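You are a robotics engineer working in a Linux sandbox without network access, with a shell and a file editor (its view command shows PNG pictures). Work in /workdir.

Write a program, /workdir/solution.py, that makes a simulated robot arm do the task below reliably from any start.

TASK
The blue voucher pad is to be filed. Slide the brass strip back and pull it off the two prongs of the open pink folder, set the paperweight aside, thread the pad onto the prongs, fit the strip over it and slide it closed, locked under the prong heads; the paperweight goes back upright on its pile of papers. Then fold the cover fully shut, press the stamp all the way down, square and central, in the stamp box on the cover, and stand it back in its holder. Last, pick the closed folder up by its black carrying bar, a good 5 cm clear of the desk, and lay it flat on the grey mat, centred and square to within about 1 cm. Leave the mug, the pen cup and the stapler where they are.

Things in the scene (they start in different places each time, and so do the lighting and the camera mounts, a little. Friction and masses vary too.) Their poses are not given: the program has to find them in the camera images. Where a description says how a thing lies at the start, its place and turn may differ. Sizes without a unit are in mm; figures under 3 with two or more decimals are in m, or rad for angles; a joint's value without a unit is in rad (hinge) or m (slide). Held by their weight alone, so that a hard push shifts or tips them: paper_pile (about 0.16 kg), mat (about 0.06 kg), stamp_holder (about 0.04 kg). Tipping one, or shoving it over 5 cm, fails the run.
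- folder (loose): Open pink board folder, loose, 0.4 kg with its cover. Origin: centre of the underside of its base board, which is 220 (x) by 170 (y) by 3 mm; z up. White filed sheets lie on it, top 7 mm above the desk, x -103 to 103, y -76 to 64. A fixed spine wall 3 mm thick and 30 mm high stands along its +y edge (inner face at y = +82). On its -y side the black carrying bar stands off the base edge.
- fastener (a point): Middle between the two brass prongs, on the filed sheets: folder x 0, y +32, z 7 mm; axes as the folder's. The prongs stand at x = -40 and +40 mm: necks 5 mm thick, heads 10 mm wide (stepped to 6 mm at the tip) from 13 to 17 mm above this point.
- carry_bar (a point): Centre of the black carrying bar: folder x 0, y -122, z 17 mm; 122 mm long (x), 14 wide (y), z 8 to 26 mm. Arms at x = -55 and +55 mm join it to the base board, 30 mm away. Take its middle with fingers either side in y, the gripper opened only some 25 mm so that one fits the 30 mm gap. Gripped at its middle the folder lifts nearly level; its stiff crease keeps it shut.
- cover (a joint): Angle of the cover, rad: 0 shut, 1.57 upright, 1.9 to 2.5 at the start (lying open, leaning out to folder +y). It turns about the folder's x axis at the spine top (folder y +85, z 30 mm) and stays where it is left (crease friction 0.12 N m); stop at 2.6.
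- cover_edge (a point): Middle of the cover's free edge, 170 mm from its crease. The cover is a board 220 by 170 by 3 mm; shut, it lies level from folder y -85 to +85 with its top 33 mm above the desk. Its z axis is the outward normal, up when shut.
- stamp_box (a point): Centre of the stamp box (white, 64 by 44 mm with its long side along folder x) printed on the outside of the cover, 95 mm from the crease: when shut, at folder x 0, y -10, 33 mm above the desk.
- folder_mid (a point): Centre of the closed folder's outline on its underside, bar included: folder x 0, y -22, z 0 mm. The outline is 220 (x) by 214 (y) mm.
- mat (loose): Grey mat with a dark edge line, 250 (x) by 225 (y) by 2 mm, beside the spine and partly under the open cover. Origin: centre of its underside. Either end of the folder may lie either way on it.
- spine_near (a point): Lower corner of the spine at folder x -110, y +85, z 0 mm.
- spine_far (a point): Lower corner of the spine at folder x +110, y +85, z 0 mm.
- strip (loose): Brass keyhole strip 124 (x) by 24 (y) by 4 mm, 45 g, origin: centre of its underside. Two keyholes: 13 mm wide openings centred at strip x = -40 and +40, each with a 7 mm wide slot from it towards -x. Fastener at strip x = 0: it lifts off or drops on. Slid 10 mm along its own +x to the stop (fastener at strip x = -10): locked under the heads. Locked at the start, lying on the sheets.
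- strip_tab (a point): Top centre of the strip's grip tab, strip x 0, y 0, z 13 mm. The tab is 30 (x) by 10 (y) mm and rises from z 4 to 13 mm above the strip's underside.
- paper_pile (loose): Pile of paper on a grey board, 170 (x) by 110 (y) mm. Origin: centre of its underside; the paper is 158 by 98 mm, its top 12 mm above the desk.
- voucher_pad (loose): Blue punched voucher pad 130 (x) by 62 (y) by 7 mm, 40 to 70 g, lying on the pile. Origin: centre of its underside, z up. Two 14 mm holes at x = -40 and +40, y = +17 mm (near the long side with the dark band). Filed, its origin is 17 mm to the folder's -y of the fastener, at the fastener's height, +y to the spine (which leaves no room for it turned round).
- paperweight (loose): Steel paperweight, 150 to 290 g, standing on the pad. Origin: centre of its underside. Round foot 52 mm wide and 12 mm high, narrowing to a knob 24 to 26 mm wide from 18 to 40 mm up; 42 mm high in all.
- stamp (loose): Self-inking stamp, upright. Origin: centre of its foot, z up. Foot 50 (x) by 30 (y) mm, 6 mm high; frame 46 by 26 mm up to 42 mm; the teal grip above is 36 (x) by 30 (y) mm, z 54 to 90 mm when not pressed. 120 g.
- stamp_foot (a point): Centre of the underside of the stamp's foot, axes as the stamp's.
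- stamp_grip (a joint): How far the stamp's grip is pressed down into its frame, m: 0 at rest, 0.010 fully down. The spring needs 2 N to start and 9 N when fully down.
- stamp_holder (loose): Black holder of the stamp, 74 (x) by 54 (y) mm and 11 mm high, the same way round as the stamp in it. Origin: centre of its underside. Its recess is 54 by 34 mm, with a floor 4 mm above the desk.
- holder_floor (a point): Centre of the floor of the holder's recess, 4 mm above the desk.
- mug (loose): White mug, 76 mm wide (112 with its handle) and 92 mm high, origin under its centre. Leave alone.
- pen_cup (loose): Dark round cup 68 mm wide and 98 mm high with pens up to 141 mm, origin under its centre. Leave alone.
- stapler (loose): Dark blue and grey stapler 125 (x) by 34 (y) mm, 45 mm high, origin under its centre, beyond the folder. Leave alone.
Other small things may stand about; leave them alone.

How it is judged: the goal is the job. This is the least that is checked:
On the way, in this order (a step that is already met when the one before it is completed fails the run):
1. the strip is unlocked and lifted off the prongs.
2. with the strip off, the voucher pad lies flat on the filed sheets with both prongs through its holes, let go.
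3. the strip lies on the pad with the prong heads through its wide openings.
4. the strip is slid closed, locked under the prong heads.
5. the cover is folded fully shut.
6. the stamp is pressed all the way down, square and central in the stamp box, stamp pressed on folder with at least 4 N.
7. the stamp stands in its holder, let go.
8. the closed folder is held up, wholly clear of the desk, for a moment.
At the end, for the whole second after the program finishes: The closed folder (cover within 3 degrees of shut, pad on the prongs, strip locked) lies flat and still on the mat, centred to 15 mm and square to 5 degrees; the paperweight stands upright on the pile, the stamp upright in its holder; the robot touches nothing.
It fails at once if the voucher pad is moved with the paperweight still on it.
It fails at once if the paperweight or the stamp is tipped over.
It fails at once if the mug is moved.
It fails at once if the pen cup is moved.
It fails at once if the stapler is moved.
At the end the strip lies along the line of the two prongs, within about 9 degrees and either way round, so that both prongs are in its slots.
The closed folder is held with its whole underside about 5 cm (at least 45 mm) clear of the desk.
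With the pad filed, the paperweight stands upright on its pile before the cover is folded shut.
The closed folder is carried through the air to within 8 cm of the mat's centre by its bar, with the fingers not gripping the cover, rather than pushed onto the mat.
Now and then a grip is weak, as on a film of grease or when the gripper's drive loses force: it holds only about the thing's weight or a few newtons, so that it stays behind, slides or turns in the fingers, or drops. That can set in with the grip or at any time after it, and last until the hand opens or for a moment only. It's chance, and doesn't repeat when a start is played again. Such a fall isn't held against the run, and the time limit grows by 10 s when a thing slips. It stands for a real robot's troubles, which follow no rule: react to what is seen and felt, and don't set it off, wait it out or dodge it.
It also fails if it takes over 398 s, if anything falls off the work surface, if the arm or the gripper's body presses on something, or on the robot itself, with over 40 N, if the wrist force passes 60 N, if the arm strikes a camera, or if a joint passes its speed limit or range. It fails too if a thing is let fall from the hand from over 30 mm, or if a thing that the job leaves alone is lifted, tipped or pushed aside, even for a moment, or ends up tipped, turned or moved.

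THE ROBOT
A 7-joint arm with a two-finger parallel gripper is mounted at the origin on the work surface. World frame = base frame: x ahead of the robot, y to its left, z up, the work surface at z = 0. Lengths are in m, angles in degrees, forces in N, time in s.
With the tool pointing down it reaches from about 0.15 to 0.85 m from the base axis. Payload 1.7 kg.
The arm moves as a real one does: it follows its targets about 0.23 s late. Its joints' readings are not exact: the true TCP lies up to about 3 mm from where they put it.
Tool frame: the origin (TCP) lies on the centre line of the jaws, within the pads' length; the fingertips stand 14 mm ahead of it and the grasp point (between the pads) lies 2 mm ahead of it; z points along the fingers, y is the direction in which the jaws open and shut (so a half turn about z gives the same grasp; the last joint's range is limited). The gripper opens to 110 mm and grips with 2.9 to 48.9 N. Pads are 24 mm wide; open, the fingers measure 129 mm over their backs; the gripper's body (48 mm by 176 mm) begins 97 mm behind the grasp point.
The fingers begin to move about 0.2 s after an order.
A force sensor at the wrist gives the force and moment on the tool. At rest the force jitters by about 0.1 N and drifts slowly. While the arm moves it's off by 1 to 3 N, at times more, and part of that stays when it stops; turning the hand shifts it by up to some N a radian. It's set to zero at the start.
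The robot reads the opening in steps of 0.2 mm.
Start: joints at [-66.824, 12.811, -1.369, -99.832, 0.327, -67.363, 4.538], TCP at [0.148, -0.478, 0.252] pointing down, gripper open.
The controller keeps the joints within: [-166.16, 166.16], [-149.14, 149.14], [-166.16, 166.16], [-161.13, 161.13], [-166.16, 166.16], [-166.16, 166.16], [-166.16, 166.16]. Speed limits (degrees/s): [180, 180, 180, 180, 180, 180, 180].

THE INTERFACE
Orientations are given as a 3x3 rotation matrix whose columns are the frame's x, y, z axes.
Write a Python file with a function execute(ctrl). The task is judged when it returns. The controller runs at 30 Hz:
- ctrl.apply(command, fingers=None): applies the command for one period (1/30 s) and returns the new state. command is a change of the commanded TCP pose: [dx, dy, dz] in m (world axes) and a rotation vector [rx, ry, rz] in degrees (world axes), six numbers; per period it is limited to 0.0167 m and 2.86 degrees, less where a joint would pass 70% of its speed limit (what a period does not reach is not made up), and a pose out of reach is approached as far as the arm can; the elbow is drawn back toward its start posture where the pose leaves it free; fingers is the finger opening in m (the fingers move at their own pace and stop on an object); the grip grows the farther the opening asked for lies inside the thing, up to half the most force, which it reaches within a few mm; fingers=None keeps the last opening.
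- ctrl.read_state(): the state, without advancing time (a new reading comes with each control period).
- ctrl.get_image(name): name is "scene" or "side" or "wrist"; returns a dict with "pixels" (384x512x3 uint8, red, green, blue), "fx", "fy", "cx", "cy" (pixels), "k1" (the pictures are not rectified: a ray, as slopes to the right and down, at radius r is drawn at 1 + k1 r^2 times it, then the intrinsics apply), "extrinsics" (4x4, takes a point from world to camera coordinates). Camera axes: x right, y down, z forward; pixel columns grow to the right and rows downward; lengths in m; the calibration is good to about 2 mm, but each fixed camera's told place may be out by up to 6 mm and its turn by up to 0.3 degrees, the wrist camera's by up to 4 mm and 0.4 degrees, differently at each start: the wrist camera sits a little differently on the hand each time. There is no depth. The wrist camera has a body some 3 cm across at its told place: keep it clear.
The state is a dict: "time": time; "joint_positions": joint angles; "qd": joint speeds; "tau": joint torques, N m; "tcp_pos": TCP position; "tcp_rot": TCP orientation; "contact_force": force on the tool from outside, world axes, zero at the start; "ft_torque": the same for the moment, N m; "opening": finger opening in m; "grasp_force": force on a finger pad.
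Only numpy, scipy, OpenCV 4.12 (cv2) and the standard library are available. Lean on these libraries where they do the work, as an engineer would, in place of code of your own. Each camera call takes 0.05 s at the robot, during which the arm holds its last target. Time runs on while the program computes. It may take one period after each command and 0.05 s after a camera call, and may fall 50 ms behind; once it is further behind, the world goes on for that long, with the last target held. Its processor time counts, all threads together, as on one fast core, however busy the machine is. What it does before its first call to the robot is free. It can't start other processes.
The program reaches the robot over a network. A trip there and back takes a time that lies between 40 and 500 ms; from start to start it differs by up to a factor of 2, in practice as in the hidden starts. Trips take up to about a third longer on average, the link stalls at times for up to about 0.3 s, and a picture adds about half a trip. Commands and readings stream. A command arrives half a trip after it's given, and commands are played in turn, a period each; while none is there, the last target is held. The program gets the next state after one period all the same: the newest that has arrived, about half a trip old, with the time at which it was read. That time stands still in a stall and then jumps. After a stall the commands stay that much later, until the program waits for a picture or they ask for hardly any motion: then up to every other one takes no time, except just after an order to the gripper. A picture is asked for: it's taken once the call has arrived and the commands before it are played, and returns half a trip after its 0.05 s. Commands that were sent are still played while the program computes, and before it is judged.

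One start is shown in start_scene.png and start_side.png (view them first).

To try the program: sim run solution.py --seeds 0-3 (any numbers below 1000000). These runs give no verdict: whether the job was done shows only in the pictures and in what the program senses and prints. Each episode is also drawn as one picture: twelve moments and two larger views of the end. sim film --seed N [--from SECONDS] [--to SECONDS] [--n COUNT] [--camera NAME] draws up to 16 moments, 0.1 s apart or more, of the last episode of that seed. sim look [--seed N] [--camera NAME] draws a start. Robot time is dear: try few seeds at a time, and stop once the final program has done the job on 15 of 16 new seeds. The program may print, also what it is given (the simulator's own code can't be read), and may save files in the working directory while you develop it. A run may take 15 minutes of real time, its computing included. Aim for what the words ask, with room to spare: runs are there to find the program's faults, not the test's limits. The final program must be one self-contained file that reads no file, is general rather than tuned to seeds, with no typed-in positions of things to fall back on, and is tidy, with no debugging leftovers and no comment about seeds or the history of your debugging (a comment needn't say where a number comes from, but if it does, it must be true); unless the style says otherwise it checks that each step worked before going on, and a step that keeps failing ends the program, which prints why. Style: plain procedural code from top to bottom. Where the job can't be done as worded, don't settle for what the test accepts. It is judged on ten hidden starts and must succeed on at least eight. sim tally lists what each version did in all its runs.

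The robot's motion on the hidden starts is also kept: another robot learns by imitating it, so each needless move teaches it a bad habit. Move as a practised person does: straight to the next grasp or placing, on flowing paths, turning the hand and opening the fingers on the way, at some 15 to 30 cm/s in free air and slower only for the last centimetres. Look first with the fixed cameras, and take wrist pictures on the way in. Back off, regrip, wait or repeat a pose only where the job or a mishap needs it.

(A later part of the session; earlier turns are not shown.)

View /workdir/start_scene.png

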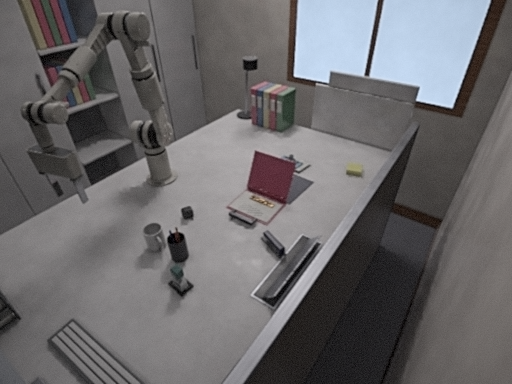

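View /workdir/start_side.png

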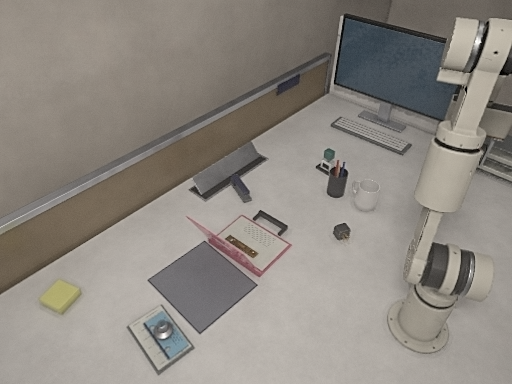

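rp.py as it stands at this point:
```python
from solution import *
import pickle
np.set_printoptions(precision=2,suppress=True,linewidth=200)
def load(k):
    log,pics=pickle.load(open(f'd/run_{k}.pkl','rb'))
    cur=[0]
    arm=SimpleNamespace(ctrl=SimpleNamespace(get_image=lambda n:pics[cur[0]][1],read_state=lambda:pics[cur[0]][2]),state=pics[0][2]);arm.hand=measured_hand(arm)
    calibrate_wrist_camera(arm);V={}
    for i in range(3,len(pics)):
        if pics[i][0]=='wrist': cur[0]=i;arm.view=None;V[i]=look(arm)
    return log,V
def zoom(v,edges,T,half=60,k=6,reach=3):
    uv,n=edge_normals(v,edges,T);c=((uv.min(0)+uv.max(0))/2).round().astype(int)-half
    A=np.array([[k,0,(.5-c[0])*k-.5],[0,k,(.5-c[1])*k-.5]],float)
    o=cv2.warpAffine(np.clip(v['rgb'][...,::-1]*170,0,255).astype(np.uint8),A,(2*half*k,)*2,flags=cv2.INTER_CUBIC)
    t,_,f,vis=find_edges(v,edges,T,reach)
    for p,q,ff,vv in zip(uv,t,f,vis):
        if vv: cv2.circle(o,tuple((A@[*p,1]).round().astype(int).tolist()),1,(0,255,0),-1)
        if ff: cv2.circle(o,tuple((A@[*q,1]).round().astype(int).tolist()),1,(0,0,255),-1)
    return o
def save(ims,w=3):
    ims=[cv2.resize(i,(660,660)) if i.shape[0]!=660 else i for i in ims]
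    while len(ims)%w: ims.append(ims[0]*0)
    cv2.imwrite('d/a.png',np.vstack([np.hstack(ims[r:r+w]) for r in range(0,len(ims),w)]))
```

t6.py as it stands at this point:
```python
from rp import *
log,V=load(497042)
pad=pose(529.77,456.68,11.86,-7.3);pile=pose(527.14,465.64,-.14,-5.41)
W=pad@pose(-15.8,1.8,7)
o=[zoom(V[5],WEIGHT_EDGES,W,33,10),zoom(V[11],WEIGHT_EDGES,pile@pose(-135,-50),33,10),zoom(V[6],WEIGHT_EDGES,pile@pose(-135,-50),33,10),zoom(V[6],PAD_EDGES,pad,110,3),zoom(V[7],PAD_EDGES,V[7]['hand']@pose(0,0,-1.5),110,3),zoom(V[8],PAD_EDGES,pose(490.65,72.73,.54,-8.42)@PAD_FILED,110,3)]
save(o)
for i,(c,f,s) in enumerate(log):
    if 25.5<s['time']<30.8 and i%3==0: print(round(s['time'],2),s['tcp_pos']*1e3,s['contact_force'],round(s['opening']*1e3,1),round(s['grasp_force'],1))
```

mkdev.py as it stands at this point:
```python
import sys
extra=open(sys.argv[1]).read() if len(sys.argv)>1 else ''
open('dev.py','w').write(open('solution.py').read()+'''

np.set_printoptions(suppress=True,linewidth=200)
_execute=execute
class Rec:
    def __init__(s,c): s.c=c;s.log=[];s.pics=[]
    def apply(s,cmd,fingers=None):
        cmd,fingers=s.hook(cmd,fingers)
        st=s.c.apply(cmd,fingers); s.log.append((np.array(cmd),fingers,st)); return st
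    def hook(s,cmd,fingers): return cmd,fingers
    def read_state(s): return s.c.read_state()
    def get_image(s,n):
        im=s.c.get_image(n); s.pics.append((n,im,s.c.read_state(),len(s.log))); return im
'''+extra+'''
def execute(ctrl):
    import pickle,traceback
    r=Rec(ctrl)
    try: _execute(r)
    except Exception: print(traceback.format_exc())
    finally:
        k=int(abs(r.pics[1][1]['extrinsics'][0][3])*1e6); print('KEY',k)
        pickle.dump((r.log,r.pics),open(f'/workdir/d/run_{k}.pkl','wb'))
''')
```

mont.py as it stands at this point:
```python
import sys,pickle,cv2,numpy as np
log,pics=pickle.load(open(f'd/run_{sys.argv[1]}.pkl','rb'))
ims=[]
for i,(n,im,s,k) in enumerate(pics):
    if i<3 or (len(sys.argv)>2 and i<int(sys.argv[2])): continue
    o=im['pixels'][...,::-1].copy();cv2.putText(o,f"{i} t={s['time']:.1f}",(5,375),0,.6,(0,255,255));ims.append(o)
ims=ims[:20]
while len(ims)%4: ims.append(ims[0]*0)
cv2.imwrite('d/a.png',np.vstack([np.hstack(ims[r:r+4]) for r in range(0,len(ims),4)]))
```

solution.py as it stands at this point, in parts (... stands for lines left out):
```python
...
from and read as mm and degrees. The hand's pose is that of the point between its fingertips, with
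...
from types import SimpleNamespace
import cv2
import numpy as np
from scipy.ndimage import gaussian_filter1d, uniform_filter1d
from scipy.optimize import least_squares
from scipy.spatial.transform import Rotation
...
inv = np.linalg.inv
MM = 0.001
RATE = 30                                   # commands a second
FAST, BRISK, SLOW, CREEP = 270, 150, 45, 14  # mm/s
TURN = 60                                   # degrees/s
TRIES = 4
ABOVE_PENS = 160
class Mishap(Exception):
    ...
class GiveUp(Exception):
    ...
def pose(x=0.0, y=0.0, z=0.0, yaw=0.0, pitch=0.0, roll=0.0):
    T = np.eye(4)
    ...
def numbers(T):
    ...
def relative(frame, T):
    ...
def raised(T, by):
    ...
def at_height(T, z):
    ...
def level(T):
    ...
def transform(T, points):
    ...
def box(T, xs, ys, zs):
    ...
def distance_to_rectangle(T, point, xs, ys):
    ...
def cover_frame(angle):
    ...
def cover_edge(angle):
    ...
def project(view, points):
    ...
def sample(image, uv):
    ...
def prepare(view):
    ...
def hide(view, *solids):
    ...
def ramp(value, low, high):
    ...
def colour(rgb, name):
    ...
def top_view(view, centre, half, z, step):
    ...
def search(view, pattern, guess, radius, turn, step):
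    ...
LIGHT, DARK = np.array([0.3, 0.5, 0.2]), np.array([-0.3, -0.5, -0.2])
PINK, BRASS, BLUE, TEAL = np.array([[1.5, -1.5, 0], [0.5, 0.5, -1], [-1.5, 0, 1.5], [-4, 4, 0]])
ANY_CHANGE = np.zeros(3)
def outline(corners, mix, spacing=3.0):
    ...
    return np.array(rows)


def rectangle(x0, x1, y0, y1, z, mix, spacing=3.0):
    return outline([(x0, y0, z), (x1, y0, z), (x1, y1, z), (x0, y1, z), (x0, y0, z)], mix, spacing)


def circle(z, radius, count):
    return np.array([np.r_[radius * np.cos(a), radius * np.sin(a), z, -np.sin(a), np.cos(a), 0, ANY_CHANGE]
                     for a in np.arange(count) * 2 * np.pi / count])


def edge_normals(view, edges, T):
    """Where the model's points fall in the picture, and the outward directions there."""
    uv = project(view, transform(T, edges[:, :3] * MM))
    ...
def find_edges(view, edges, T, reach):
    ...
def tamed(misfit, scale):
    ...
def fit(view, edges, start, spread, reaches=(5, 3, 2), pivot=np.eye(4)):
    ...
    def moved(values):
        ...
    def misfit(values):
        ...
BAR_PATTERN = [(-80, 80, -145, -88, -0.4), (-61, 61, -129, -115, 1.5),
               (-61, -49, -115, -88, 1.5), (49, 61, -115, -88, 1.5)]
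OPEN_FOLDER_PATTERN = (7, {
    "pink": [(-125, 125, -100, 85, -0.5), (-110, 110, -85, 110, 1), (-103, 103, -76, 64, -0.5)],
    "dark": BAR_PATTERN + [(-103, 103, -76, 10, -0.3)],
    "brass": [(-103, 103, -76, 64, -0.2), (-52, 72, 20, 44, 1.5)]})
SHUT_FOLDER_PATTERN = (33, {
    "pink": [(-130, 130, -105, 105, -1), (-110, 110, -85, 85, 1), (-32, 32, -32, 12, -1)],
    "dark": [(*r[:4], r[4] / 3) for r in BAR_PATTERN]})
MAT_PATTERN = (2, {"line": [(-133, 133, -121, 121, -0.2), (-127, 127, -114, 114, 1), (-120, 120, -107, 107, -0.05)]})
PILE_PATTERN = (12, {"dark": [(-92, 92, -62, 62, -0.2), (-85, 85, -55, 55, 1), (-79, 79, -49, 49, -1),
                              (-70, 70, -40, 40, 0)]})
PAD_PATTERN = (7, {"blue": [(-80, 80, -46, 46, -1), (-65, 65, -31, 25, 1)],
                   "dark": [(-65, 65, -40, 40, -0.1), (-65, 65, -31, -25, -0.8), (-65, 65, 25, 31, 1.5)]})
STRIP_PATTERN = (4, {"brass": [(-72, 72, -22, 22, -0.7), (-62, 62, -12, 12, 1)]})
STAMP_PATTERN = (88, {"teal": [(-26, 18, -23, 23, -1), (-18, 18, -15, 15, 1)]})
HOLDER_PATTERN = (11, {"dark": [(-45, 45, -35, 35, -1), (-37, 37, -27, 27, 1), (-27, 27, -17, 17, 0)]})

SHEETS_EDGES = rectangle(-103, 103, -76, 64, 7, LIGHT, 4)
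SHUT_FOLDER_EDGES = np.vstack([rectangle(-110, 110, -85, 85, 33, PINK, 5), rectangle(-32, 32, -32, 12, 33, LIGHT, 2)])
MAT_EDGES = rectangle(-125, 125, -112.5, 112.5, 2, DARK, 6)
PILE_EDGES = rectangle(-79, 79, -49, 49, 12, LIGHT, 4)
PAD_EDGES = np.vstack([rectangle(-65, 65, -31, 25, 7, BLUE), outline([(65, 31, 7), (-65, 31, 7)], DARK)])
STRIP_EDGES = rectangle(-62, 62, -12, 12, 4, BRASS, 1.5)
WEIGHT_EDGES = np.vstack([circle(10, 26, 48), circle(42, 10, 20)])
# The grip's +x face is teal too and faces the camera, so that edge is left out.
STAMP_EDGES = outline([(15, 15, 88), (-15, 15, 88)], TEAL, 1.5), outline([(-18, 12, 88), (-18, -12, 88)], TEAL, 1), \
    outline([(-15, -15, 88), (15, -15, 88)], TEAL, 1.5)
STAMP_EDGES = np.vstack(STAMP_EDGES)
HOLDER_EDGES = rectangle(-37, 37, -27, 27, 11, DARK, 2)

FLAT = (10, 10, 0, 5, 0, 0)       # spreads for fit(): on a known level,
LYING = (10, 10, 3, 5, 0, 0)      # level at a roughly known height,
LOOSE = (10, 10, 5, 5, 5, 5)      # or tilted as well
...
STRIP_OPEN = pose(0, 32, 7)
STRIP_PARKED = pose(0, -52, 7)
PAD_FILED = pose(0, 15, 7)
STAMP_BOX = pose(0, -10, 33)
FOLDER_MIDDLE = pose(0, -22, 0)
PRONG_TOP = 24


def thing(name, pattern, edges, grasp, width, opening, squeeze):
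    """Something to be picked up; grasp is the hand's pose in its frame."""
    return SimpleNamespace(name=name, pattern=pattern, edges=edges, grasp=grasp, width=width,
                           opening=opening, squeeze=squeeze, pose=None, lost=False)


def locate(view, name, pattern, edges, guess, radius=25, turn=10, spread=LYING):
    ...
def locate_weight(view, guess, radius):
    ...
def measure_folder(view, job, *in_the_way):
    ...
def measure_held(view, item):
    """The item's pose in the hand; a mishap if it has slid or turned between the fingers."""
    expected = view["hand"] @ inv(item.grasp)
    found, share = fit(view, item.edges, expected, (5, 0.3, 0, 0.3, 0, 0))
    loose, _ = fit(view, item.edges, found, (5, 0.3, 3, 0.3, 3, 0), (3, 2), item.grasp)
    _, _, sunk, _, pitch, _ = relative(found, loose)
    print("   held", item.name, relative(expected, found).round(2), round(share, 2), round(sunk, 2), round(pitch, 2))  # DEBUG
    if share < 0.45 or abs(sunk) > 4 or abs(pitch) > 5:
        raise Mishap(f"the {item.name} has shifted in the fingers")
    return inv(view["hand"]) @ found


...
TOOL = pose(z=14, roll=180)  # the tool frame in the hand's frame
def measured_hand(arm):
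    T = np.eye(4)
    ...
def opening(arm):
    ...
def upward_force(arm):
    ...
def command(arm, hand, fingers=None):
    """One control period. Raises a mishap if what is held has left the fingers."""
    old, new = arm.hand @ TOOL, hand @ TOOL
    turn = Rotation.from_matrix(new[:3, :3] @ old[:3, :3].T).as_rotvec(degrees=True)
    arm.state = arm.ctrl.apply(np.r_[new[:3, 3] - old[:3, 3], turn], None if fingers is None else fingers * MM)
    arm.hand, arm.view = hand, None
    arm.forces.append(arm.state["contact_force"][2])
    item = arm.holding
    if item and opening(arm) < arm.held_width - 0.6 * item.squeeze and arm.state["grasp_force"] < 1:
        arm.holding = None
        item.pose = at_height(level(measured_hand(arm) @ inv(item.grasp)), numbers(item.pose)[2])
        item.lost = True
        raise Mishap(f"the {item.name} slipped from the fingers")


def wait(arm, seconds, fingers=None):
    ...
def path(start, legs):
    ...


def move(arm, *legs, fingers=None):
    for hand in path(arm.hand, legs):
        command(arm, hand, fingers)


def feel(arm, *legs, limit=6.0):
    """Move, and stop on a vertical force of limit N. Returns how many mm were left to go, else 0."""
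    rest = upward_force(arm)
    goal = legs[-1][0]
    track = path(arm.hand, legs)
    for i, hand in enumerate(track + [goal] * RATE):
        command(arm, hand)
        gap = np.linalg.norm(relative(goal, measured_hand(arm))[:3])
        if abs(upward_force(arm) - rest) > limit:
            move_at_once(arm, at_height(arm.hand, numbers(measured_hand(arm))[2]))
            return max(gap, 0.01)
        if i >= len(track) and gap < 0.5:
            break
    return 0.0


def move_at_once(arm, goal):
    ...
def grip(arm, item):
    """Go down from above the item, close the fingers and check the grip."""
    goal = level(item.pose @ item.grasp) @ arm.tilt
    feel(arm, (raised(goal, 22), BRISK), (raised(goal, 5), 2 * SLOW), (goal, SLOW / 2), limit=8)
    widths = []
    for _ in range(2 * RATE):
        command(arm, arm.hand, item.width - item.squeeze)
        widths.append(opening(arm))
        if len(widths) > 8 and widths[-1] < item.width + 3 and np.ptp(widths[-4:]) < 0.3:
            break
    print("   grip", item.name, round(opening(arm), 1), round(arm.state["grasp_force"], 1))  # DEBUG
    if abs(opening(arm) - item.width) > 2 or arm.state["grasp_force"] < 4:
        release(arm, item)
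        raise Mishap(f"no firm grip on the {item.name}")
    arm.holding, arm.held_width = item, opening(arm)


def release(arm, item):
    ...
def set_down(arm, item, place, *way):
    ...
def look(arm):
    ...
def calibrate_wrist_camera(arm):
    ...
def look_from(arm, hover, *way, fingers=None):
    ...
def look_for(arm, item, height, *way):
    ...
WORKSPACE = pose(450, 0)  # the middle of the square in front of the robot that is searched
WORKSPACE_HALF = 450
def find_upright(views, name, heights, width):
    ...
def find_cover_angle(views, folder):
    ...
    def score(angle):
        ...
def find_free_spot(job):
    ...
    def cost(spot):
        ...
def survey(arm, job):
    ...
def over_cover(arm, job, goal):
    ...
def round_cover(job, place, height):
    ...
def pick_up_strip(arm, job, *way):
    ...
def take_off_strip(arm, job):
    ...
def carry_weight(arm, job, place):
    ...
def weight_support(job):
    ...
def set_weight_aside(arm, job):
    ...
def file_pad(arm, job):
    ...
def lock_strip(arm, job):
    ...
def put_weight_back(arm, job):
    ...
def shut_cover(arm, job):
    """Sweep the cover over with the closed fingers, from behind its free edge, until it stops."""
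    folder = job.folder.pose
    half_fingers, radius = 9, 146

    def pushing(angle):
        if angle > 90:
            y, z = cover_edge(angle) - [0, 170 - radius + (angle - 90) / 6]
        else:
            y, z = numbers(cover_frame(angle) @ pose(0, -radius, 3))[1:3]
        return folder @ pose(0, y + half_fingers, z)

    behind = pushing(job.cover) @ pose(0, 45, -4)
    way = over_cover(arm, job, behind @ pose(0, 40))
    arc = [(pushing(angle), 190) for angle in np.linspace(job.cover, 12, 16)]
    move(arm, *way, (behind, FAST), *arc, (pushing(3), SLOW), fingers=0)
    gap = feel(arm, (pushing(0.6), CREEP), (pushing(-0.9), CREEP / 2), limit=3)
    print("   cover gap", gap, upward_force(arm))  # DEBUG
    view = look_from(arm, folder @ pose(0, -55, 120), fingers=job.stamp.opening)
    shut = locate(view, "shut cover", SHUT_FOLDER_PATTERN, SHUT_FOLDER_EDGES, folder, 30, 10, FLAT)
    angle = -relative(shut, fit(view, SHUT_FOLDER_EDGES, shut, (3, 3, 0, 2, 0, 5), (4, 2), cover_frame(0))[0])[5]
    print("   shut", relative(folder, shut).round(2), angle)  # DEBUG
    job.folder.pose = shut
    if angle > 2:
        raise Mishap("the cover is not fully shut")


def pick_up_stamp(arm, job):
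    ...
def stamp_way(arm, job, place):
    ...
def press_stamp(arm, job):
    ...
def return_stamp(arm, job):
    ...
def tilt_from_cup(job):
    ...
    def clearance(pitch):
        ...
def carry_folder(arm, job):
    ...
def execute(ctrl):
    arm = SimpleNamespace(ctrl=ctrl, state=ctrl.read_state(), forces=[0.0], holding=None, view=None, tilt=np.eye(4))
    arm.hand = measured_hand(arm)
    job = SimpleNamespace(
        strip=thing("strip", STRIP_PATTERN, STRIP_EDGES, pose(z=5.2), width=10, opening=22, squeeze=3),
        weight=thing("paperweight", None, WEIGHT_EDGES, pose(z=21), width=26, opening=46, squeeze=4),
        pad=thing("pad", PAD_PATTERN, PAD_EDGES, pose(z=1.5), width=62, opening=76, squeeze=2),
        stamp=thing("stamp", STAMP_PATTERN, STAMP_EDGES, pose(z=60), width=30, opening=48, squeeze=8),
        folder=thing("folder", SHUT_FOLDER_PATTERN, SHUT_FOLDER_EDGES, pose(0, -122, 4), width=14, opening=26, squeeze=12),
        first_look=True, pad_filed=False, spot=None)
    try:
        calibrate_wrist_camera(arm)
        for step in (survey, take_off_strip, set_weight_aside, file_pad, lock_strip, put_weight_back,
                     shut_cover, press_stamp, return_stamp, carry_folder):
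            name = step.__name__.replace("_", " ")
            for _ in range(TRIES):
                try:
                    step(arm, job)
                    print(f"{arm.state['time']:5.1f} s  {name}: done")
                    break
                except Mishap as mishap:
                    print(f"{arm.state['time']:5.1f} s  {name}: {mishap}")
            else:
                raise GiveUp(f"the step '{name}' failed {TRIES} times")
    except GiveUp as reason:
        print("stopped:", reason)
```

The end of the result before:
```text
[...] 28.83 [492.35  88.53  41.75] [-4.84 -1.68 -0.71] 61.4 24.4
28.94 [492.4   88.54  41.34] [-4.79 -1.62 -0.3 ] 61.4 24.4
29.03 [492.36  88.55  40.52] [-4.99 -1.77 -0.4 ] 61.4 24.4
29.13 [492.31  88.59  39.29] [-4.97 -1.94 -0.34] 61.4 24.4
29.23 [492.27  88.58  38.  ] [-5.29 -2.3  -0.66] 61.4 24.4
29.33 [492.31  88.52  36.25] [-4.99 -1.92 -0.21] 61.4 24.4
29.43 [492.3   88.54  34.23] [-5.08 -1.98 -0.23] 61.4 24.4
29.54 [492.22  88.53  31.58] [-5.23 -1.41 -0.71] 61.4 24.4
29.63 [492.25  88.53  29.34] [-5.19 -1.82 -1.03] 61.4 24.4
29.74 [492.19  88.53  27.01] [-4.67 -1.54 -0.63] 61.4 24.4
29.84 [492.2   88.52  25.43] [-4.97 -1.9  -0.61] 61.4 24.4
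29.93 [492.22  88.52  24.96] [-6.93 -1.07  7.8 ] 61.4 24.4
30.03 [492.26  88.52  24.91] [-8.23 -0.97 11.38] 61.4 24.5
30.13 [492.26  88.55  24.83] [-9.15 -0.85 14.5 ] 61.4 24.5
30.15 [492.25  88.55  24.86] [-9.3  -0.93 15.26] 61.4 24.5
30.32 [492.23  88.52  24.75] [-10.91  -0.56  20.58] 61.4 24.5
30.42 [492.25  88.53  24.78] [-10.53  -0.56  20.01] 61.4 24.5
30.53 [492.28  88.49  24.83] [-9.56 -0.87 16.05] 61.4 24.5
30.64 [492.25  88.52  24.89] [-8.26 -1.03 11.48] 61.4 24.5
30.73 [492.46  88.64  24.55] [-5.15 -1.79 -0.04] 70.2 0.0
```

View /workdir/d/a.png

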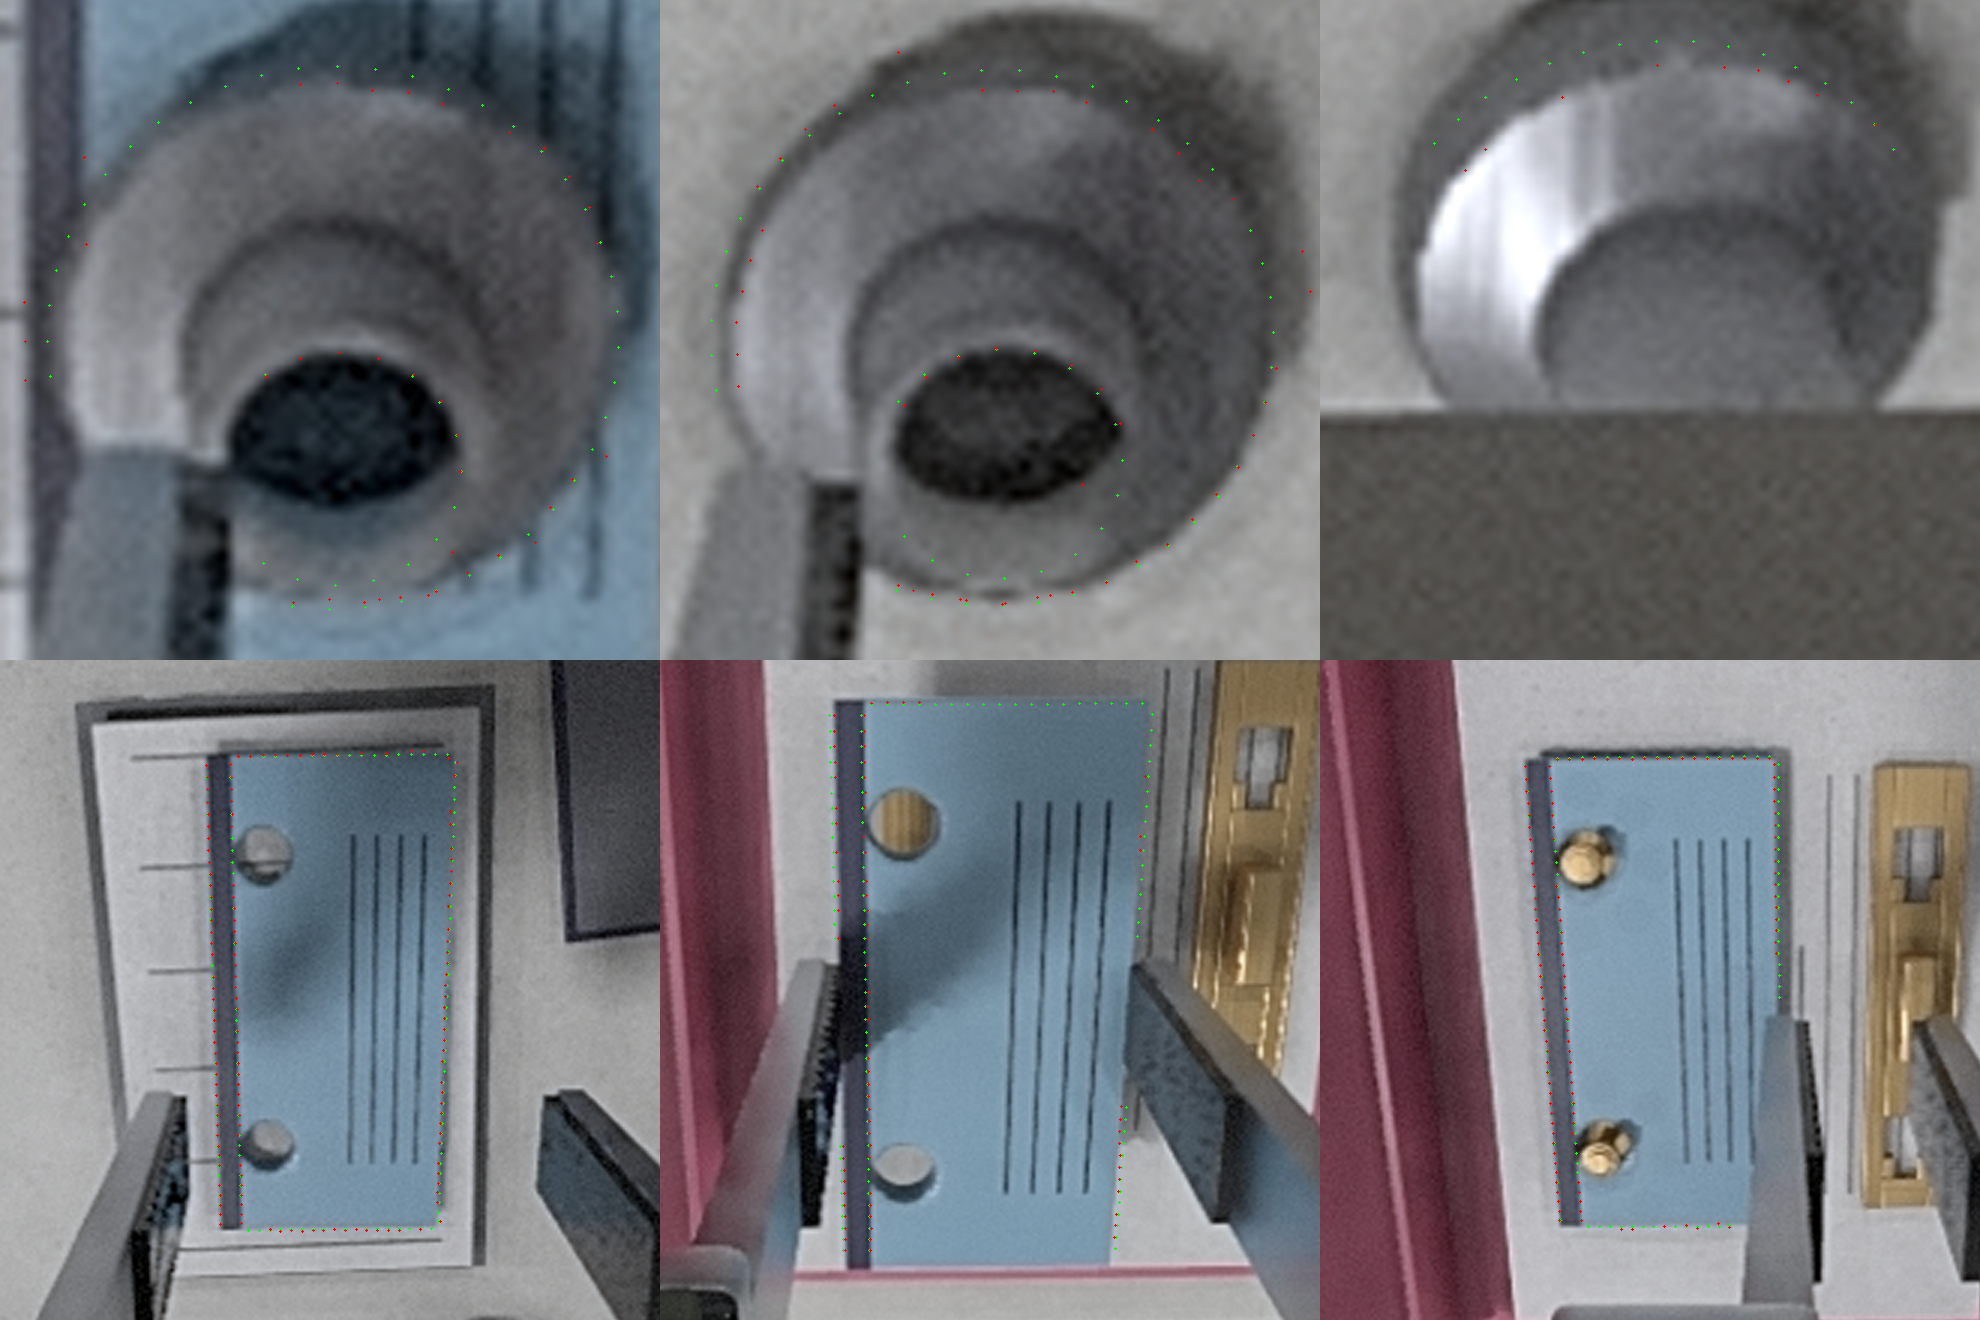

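```bash
cd /workdir; cat > t6.py <<'E'
from rp import *
log,V=load(497042)
pad=pose(529.77,456.68,11.86,-7.3);pile=pose(527.14,465.64,-.14,-5.41)
for i,(c,f,s) in enumerate(log):
    if 22.8<s['time']<25.2 and i%2==0: print(round(s['time'],2),f,s['tcp_pos']*1e3,s['contact_force'],round(s['opening']*1e3,1),round(s['grasp_force'],1))
def res(v,es,T):
    r=[]
    for e in es:
        t,n,f,vis=find_edges(v,e,T,3); uv,_=edge_normals(v,e,T); dd=((t-uv)*n).sum(1)[f]; r+=[np.median(dd) if len(dd) else 9]
    return np.array(r)
c=[(-65,-31,7),(65,-31,7),(65,25,7),(-65,25,7),(-65,-31,7)]
es=[outline(c[i:i+2],BLUE) for i in range(4)]+[outline([(65,31,7),(-65,31,7)],DARK),outline([(-65,25,7),(65,25,7)],DARK)]+[outline(c[i:i+2],ANY_CHANGE) for i in range(4)]
H=circle(7,7,16)+np.r_[40,17,np.zeros(7)];H2=circle(7,7,16)+np.r_[-40,17,np.zeros(7)]
for i,T in((6,pad),(8,pose(490.65,72.73,.54,-8.42)@PAD_FILED),(7,V[7]['hand']@pose(0,0,-3.2))):
    T,_=fit(V[i],PAD_EDGES,T,FLAT);print(numbers(T),res(V[i],es+[H,H2],T), '\n  holes',relative(T,fit(V[i],np.vstack([H,H2]),T,LYING,(2,2))[0]))
for i,W in((5,pad@pose(-15.8,1.8,7)),(11,pile@pose(-135,-50))):
  for z,r in((12,24.5),(12,24),(11,25),(18,12),(18,13),(17,13),(16,14),(42,10)):
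    e=circle(z,r,60);e=e[e[:,0]>-.2*r];T,q=fit(V[i],e,W,(3,3,0,0,0,0),(2,2,2));print(i,z,r,relative(W,T)[:2],round(q,2))
E
python3 t6.py
```

```text
22.81 None [529.56 456.89  42.64] [-5.33 -1.79 -0.13] 76.0 0.0
22.88 None [529.35 456.77  37.43] [-4.89 -1.54 -0.12] 76.0 0.0
22.95 None [529.32 456.76  33.96] [-5.36 -1.71 -0.05] 76.0 0.0
23.02 None [529.36 456.83  31.56] [-5.36 -1.82  0.26] 76.0 0.0
23.08 None [529.48 456.83  30.01] [-5.33 -1.93  0.11] 76.0 0.0
23.14 None [529.65 456.75  29.13] [-5.09 -1.79  0.04] 76.0 0.0
23.22 None [529.79 456.63  28.42] [-5.17 -1.78  0.04] 76.0 0.0
23.26 None [529.8  456.64  28.21] [-5.15 -1.93  0.15] 76.0 0.0
23.35 None [529.86 456.61  27.9 ] [-5.03 -1.77  0.13] 76.0 0.0
23.42 0.06 [529.87 456.63  27.8 ] [-5.26 -1.77  0.16] 76.0 0.0
23.48 0.06 [529.86 456.58  27.68] [-5.1  -2.07  0.14] 76.0 0.0
23.55 0.06 [529.87 456.51  27.61] [-5.1  -1.81  0.31] 76.0 0.0
23.6 0.06 [529.86 456.5   27.53] [-5.06 -1.72  0.2 ] 76.0 0.0
23.67 0.06 [529.82 456.5   27.51] [-5.27 -1.94 -0.04] 76.0 0.0
23.75 0.06 [529.84 456.51  27.46] [-5.42 -1.8   0.06] 76.0 0.0
23.81 0.06 [529.82 456.51  27.46] [-5.23 -1.88  0.17] 75.9 0.0
23.88 0.06 [529.88 456.42  27.46] [-5.12 -1.86  0.74] 69.6 0.0
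23.95 0.06 [529.89 456.47  27.47] [-4.8  -1.55 -0.05] 62.1 0.1
24.01 0.06 [529.89 456.42  27.44] [-5.66 -2.17  0.52] 61.8 24.4
24.06 0.06 [529.89 456.48  27.47] [-5.38 -2.13  0.22] 61.8 24.4
24.06 None [529.89 456.48  27.47] [-5.38 -2.13  0.22] 61.8 24.4
24.06 None [529.89 456.48  27.47] [-5.38 -2.13  0.22] 61.8 24.4
24.06 None [529.89 456.48  27.47] [-5.38 -2.13  0.22] 61.8 24.4
24.35 None [529.89 456.46  27.43] [-5.01 -2.09  0.58] 61.9 5.4
24.42 None [529.89 456.47  27.45] [-5.22 -2.19  0.86] 61.9 4.8
24.48 None [529.9  456.44  27.43] [-5.1  -2.19  0.66] 61.9 4.7
24.53 None [529.91 456.44  27.39] [-5.2  -2.44  1.13] 61.9 4.7
24.62 None [529.91 456.46  27.43] [-5.18 -2.15  1.14] 61.9 4.7
24.68 None [529.74 456.41  27.48] [-4.71 -1.7  -0.34] 61.9 4.4
24.73 None [529.03 455.9   28.43] [-5.57 -1.93 -0.76] 61.9 4.7
24.81 None [528.37 455.32  32.4 ] [-5.79 -1.79 -1.43] 61.4 24.5
24.88 None [528.64 455.4   38.9 ] [-5.22 -1.62 -1.06] 61.4 24.4
24.93 None [528.76 455.58  45.98] [-4.95 -1.21 -1.04] 61.4 24.4
25.0 None [528.13 455.32  54.59] [-4.85 -2.13 -0.65] 61.4 24.4
25.07 None [523.96 453.91  63.06] [-3.45 -1.01 -0.32] 61.4 24.4
25.14 None [515.66 449.51  68.1 ] [-4.64 -2.15 -0.  ] 61.4 24.4
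[529.81 456.67  11.86  -7.31   0.     0.  ] [-0.53  0.41 -0.11  0.45 -0.13  0.1  -0.4   0.5  -0.09 -0.45  0.45  0.35] 
  holes [-0.09  0.04 -1.35  0.53  0.    0.  ]
[492.47  87.71   7.54  -8.39   0.     0.  ] [-0.92  0.09 -0.04  0.42 -0.04  0.05 -0.83  0.13 -0.05 -0.52 -0.1  -0.23] 
  holes [-0.06  0.02  0.78 -0.84  0.    0.  ]
[484.06  89.3   35.87  -8.72  -0.11   0.06] [-0.59  0.07  0.03  9.   -0.24 -0.06 -1.19  0.48  0.02  9.    0.2   0.31] 
  holes [-0.2   0.21 -0.87 -0.23  0.    0.  ]
5 12 24.5 [ 0.37 -0.48] 0.64
5 12 24 [ 0.83 -0.2 ] 0.64
5 11 25 [-0.36 -0.79] 0.73
5 18 12 [ 0.04 -0.51] 0.64
5 18 13 [1.78 0.5 ] 0.85
5 17 13 [1.48 0.55] 0.82
5 16 14 [ 0.25 -0.05] 0.76
5 42 10 [-0.01 -0.16] 1.0
11 12 24.5 [ 0.13 -0.94] 0.79
11 12 24 [ 0.65 -0.66] 0.82
11 11 25 [-0.65 -1.13] 0.82
11 18 12 [-0.07 -0.63] 0.67
11 18 13 [1.7  0.41] 0.88
11 17 13 [1.49 0.4 ] 0.82
11 16 14 [ 0.22 -0.25] 0.73
11 42 10 [ 0.01 -0.53] 0.93
```

```bash
cd /workdir; python3 - <<'E'
s=open('solution.py').read()
def R(a,b):
    global s
    assert a in s,a
    s=s.replace(a,b)
R('''def circle(z, radius, count):
    return np.array([np.r_[radius * np.cos(a), radius * np.sin(a), z, -np.sin(a), np.cos(a), 0, ANY_CHANGE]
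                     for a in np.arange(count) * 2 * np.pi / count])''','''def arc(z, radius, start, end, count):
    return np.array([np.r_[radius * np.cos(a), radius * np.sin(a), z, -np.sin(a), np.cos(a), 0, ANY_CHANGE]
                     for a in np.radians(np.linspace(start, end, count))])''')
R("np.vstack([circle(10, 26, 48), circle(42, 10, 20)])","np.vstack([arc(11, 25, -90, 90, 24), arc(10, 26, 100, 260, 22), arc(16, 14, -80, 80, 12),\n                          arc(42, 10, -100, 100, 20)])")
R("rectangle(-65, 65, -31, 25, 7, BLUE), outline([(65, 31, 7), (-65, 31, 7)], DARK)","rectangle(-65.2, 65.2, -30.5, 25, 7, BLUE), outline([(65, 30.9, 7), (-65, 30.9, 7)], DARK)")
R("width=10, opening=22, squeeze=3","width=10, opening=22")
R("width=26, opening=46, squeeze=4","width=25, opening=62")
R(", squeeze=2)",")");R(", squeeze=8)",")");R(", squeeze=12)",")")
R("width, opening, squeeze):","width, opening):");R("opening=opening, squeeze=squeeze,","opening=opening,")
R("arm.held_width - 0.6 * item.squeeze and","item.width - 3 and")
R("item.width - item.squeeze","item.width - SQUEEZE")
R("arm.holding, arm.held_width = item, opening(arm)","arm.holding = item")
R("TRIES = 4\n","TRIES = 4\nSQUEEZE = 8                                 # mm by which the fingers are asked to close inside a thing\n")
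R("def feel(arm, *legs, limit=6.0):","def feel(arm, *legs, limit=6.0, within=0.5):");R("gap < 0.5:","gap < within:")
R("(goal, SLOW / 2), limit=8)","(goal, SLOW / 2), limit=8, within=2.5)")
R('''    return inv(view["hand"]) @ found
''','''    return inv(view["hand"]) @ (loose if abs(sunk) > 1.5 or abs(pitch) > 2.5 else found)
''')
R("abs(sunk) > 4 or abs(pitch) > 5","abs(sunk) > 4.5 or abs(pitch) > 6")
R('''                    print(f"{arm.state['time']:5.1f} s  {name}: {mishap}")
''','''                    print(f"{arm.state['time']:5.1f} s  {name}: {mishap}")
                    arm.view = None
''')
R("    arc = [(pushing","    sweep = [(pushing");R("*arc, (pushing","*sweep, (pushing")
open('solution.py','w').write(s)
E
python3 mkdev.py; time sim run dev.py --seeds 0; python3 mont.py 497042 11
```

View /workdir/d/a.png

```text
seed 0: ran (116.47 s, 1.19 s of it while the program computed)
  peaks (forces smoothed over 0.04 s; joint_speed as a share of its limit): {'wrist_N': 22.2, 'joint_speed': 0.23}
  printed:
       survey [[479.0, 88.0, -9.0], [521.0, 460.0, -6.0], [519.0, 469.0, -6.0], [648.0, 278.0, -1.0], [615.0, -235.0, 0.0], [345.0, -315.0, 0.0]] 122 0.5 0.44 0.92
      0.0 s  survey: done
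       folder [491.4   73.07   0.67  -8.47   0.     0.  ] strip [ 9.87 31.73  6.98  0.3   0.    0.  ]
       grip strip 9.8 24.4
       held strip [-0.19  0.19  0.    0.03  0.   -0.  ] 0.76 1.25 -2.23
      9.8 s  take off strip: the strip did not come free of the prongs
       folder [491.29  73.04   0.73  -8.45   0.     0.  ] strip [ 0.03 31.95  6.94 -0.02  0.    0.  ]
       grip strip 9.8 24.4
       held strip [0.28 0.17 0.   0.09 0.   0.  ] 0.77 0.7 -1.29
     15.2 s  take off strip: the strip did not come free of the prongs
       folder [491.27  73.04   0.74  -8.45   0.     0.  ] strip [ 0.28 31.97  6.99 -0.    0.    0.  ]
       grip strip 9.8 24.4
       held strip [-0.09  0.18  0.    0.04  0.    0.  ] 0.79 0.66 -3.33
     22.1 s  take off strip: done
       pile [527.13 465.63  -0.1   -5.4    0.     0.  ] weight [-15.8   1.5   7.    0.    0.    0. ] spot [-135.  -50.    0.    0.    0.    0.]
       grip paperweight 24.6 24.1
     30.9 s  set weight aside: done
       pad [529.72 456.65  11.9   -7.27   0.     0.  ] [529.73 456.66  11.79  -7.26   0.24   0.16]
       grip pad 61.8 24.4
     35.1 s  file pad: the pad slipped from the fingers
       pad [529.4  454.08  12.29  -7.48   0.06   1.83] [529.42 454.09  12.43  -7.48  -0.09   2.09]
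       grip pad 61.8 24.4
       held pad [ 0.74 -0.36 -0.    0.    0.   -0.  ] 0.85 0.48 1.04
       folder [491.12  73.14   0.7   -8.46   0.     0.  ] gap 0.0
       filed [-0.61 -2.4  -0.42 -0.41  0.02 -0.29]
     46.8 s  file pad: done
       folder [489.78  65.18   0.55  -8.35   0.     0.  ] strip [  0.65 -48.83   7.33  -0.43   0.     0.  ]
       grip strip 9.8 24.4
       held strip [0.02 0.13 0.   0.02 0.   0.  ] 0.89 -0.79 -0.33
       gap 0.0
       locked [ 9.63  0.01 -0.09 -0.08  0.    0.  ]
     54.2 s  lock strip: done
       weight [ 0.1 -0.8  0.  -1.9  0.   0. ]
       grip paperweight 24.6 24.1
       weight [ 0.2  0.3 12.   0.   0.   0. ]
     63.2 s  put weight back: done
       cover gap 2.387403432168888 7.705687479738711
       shut [ -0.59 -18.28   0.    -0.3    0.     0.  ] -0.3146545012950167
     69.4 s  shut cover: done
       holder [ 624.86 -244.27    0.74   -2.53    0.      0.  ] [-0.88  3.04  4.   -0.    0.    0.  ] 0.6875
       grip stamp 30.2 24.0
       held stamp [ 0.78 -0.    0.   -0.15  0.    0.  ] 0.75 -0.01 -0.0
       press 10.85824128834975 13.359221351056108
     78.9 s  press stamp: done
       held stamp [-0.03 -0.    0.   -0.21  0.    0.  ] 0.92 -0.0 0.0
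       gap 0.0
       stamp [ 0.24 -0.51  0.    0.6   0.    0.  ]
     85.6 s  return stamp: done
       folder [486.21  46.85   0.06  -8.69   0.     0.  ]
       cup [ -85. -257.   -4.    9.    0.    0.] 0 145.67754669993602
       grip folder 13.9 24.4
       hanging [ 2.27 -1.07 -3.15 -0.77 -5.11 -2.25] 0.5448717948717948 41.866397436553946 13.943999999999999
     93.5 s  carry folder: the folder hangs too low in the fingers
       folder [487.35  47.08  -2.26  -8.95   0.     0.  ]
       cup [ -84. -258.   -2.    9.    0.    0.] 0 146.1986769929422
       grip folder 13.9 24.4
       hanging [ 1.85 -0.93 -6.59 -0.77 -5.1  -3.37] 0.535031847133758 34.30266449544631 14.276
    100.6 s  carry folder: the folder hangs too low in the fingers
       folder [488.14  47.02  -2.06  -9.21   0.     0.  ]
       cup [ -83. -258.   -2.    9.    0.    0.] 0 146.3083181814356
       grip folder 13.9 24.4
       hanging [ 1.82 -1.12 -5.3  -0.79 -5.   -3.31] 0.5477707006369427 36.13165377695458 14.276
    107.8 s  carry folder: the folder hangs too low in the fingers
       folder [488.8   46.89  -1.86  -9.43   0.     0.  ]
       cup [ -83. -259.   -2.    9.    0.    0.] 0 146.33538514112888
       grip folder 13.9 24.4
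       hanging [ 1.96 -0.9  -5.61 -0.78 -5.16 -3.04] 0.5286624203821656 36.02785283914884 14.276
    115.0 s  carry folder: the folder hangs too low in the fingers
    stopped: the step 'carry folder' failed 4 times
    KEY 497042
seed 0 drawn, picture: /workdir/pics/film_21_0.png
1 run

real	1m23.729s
user	0m0.027s
sys	0m0.000s
```

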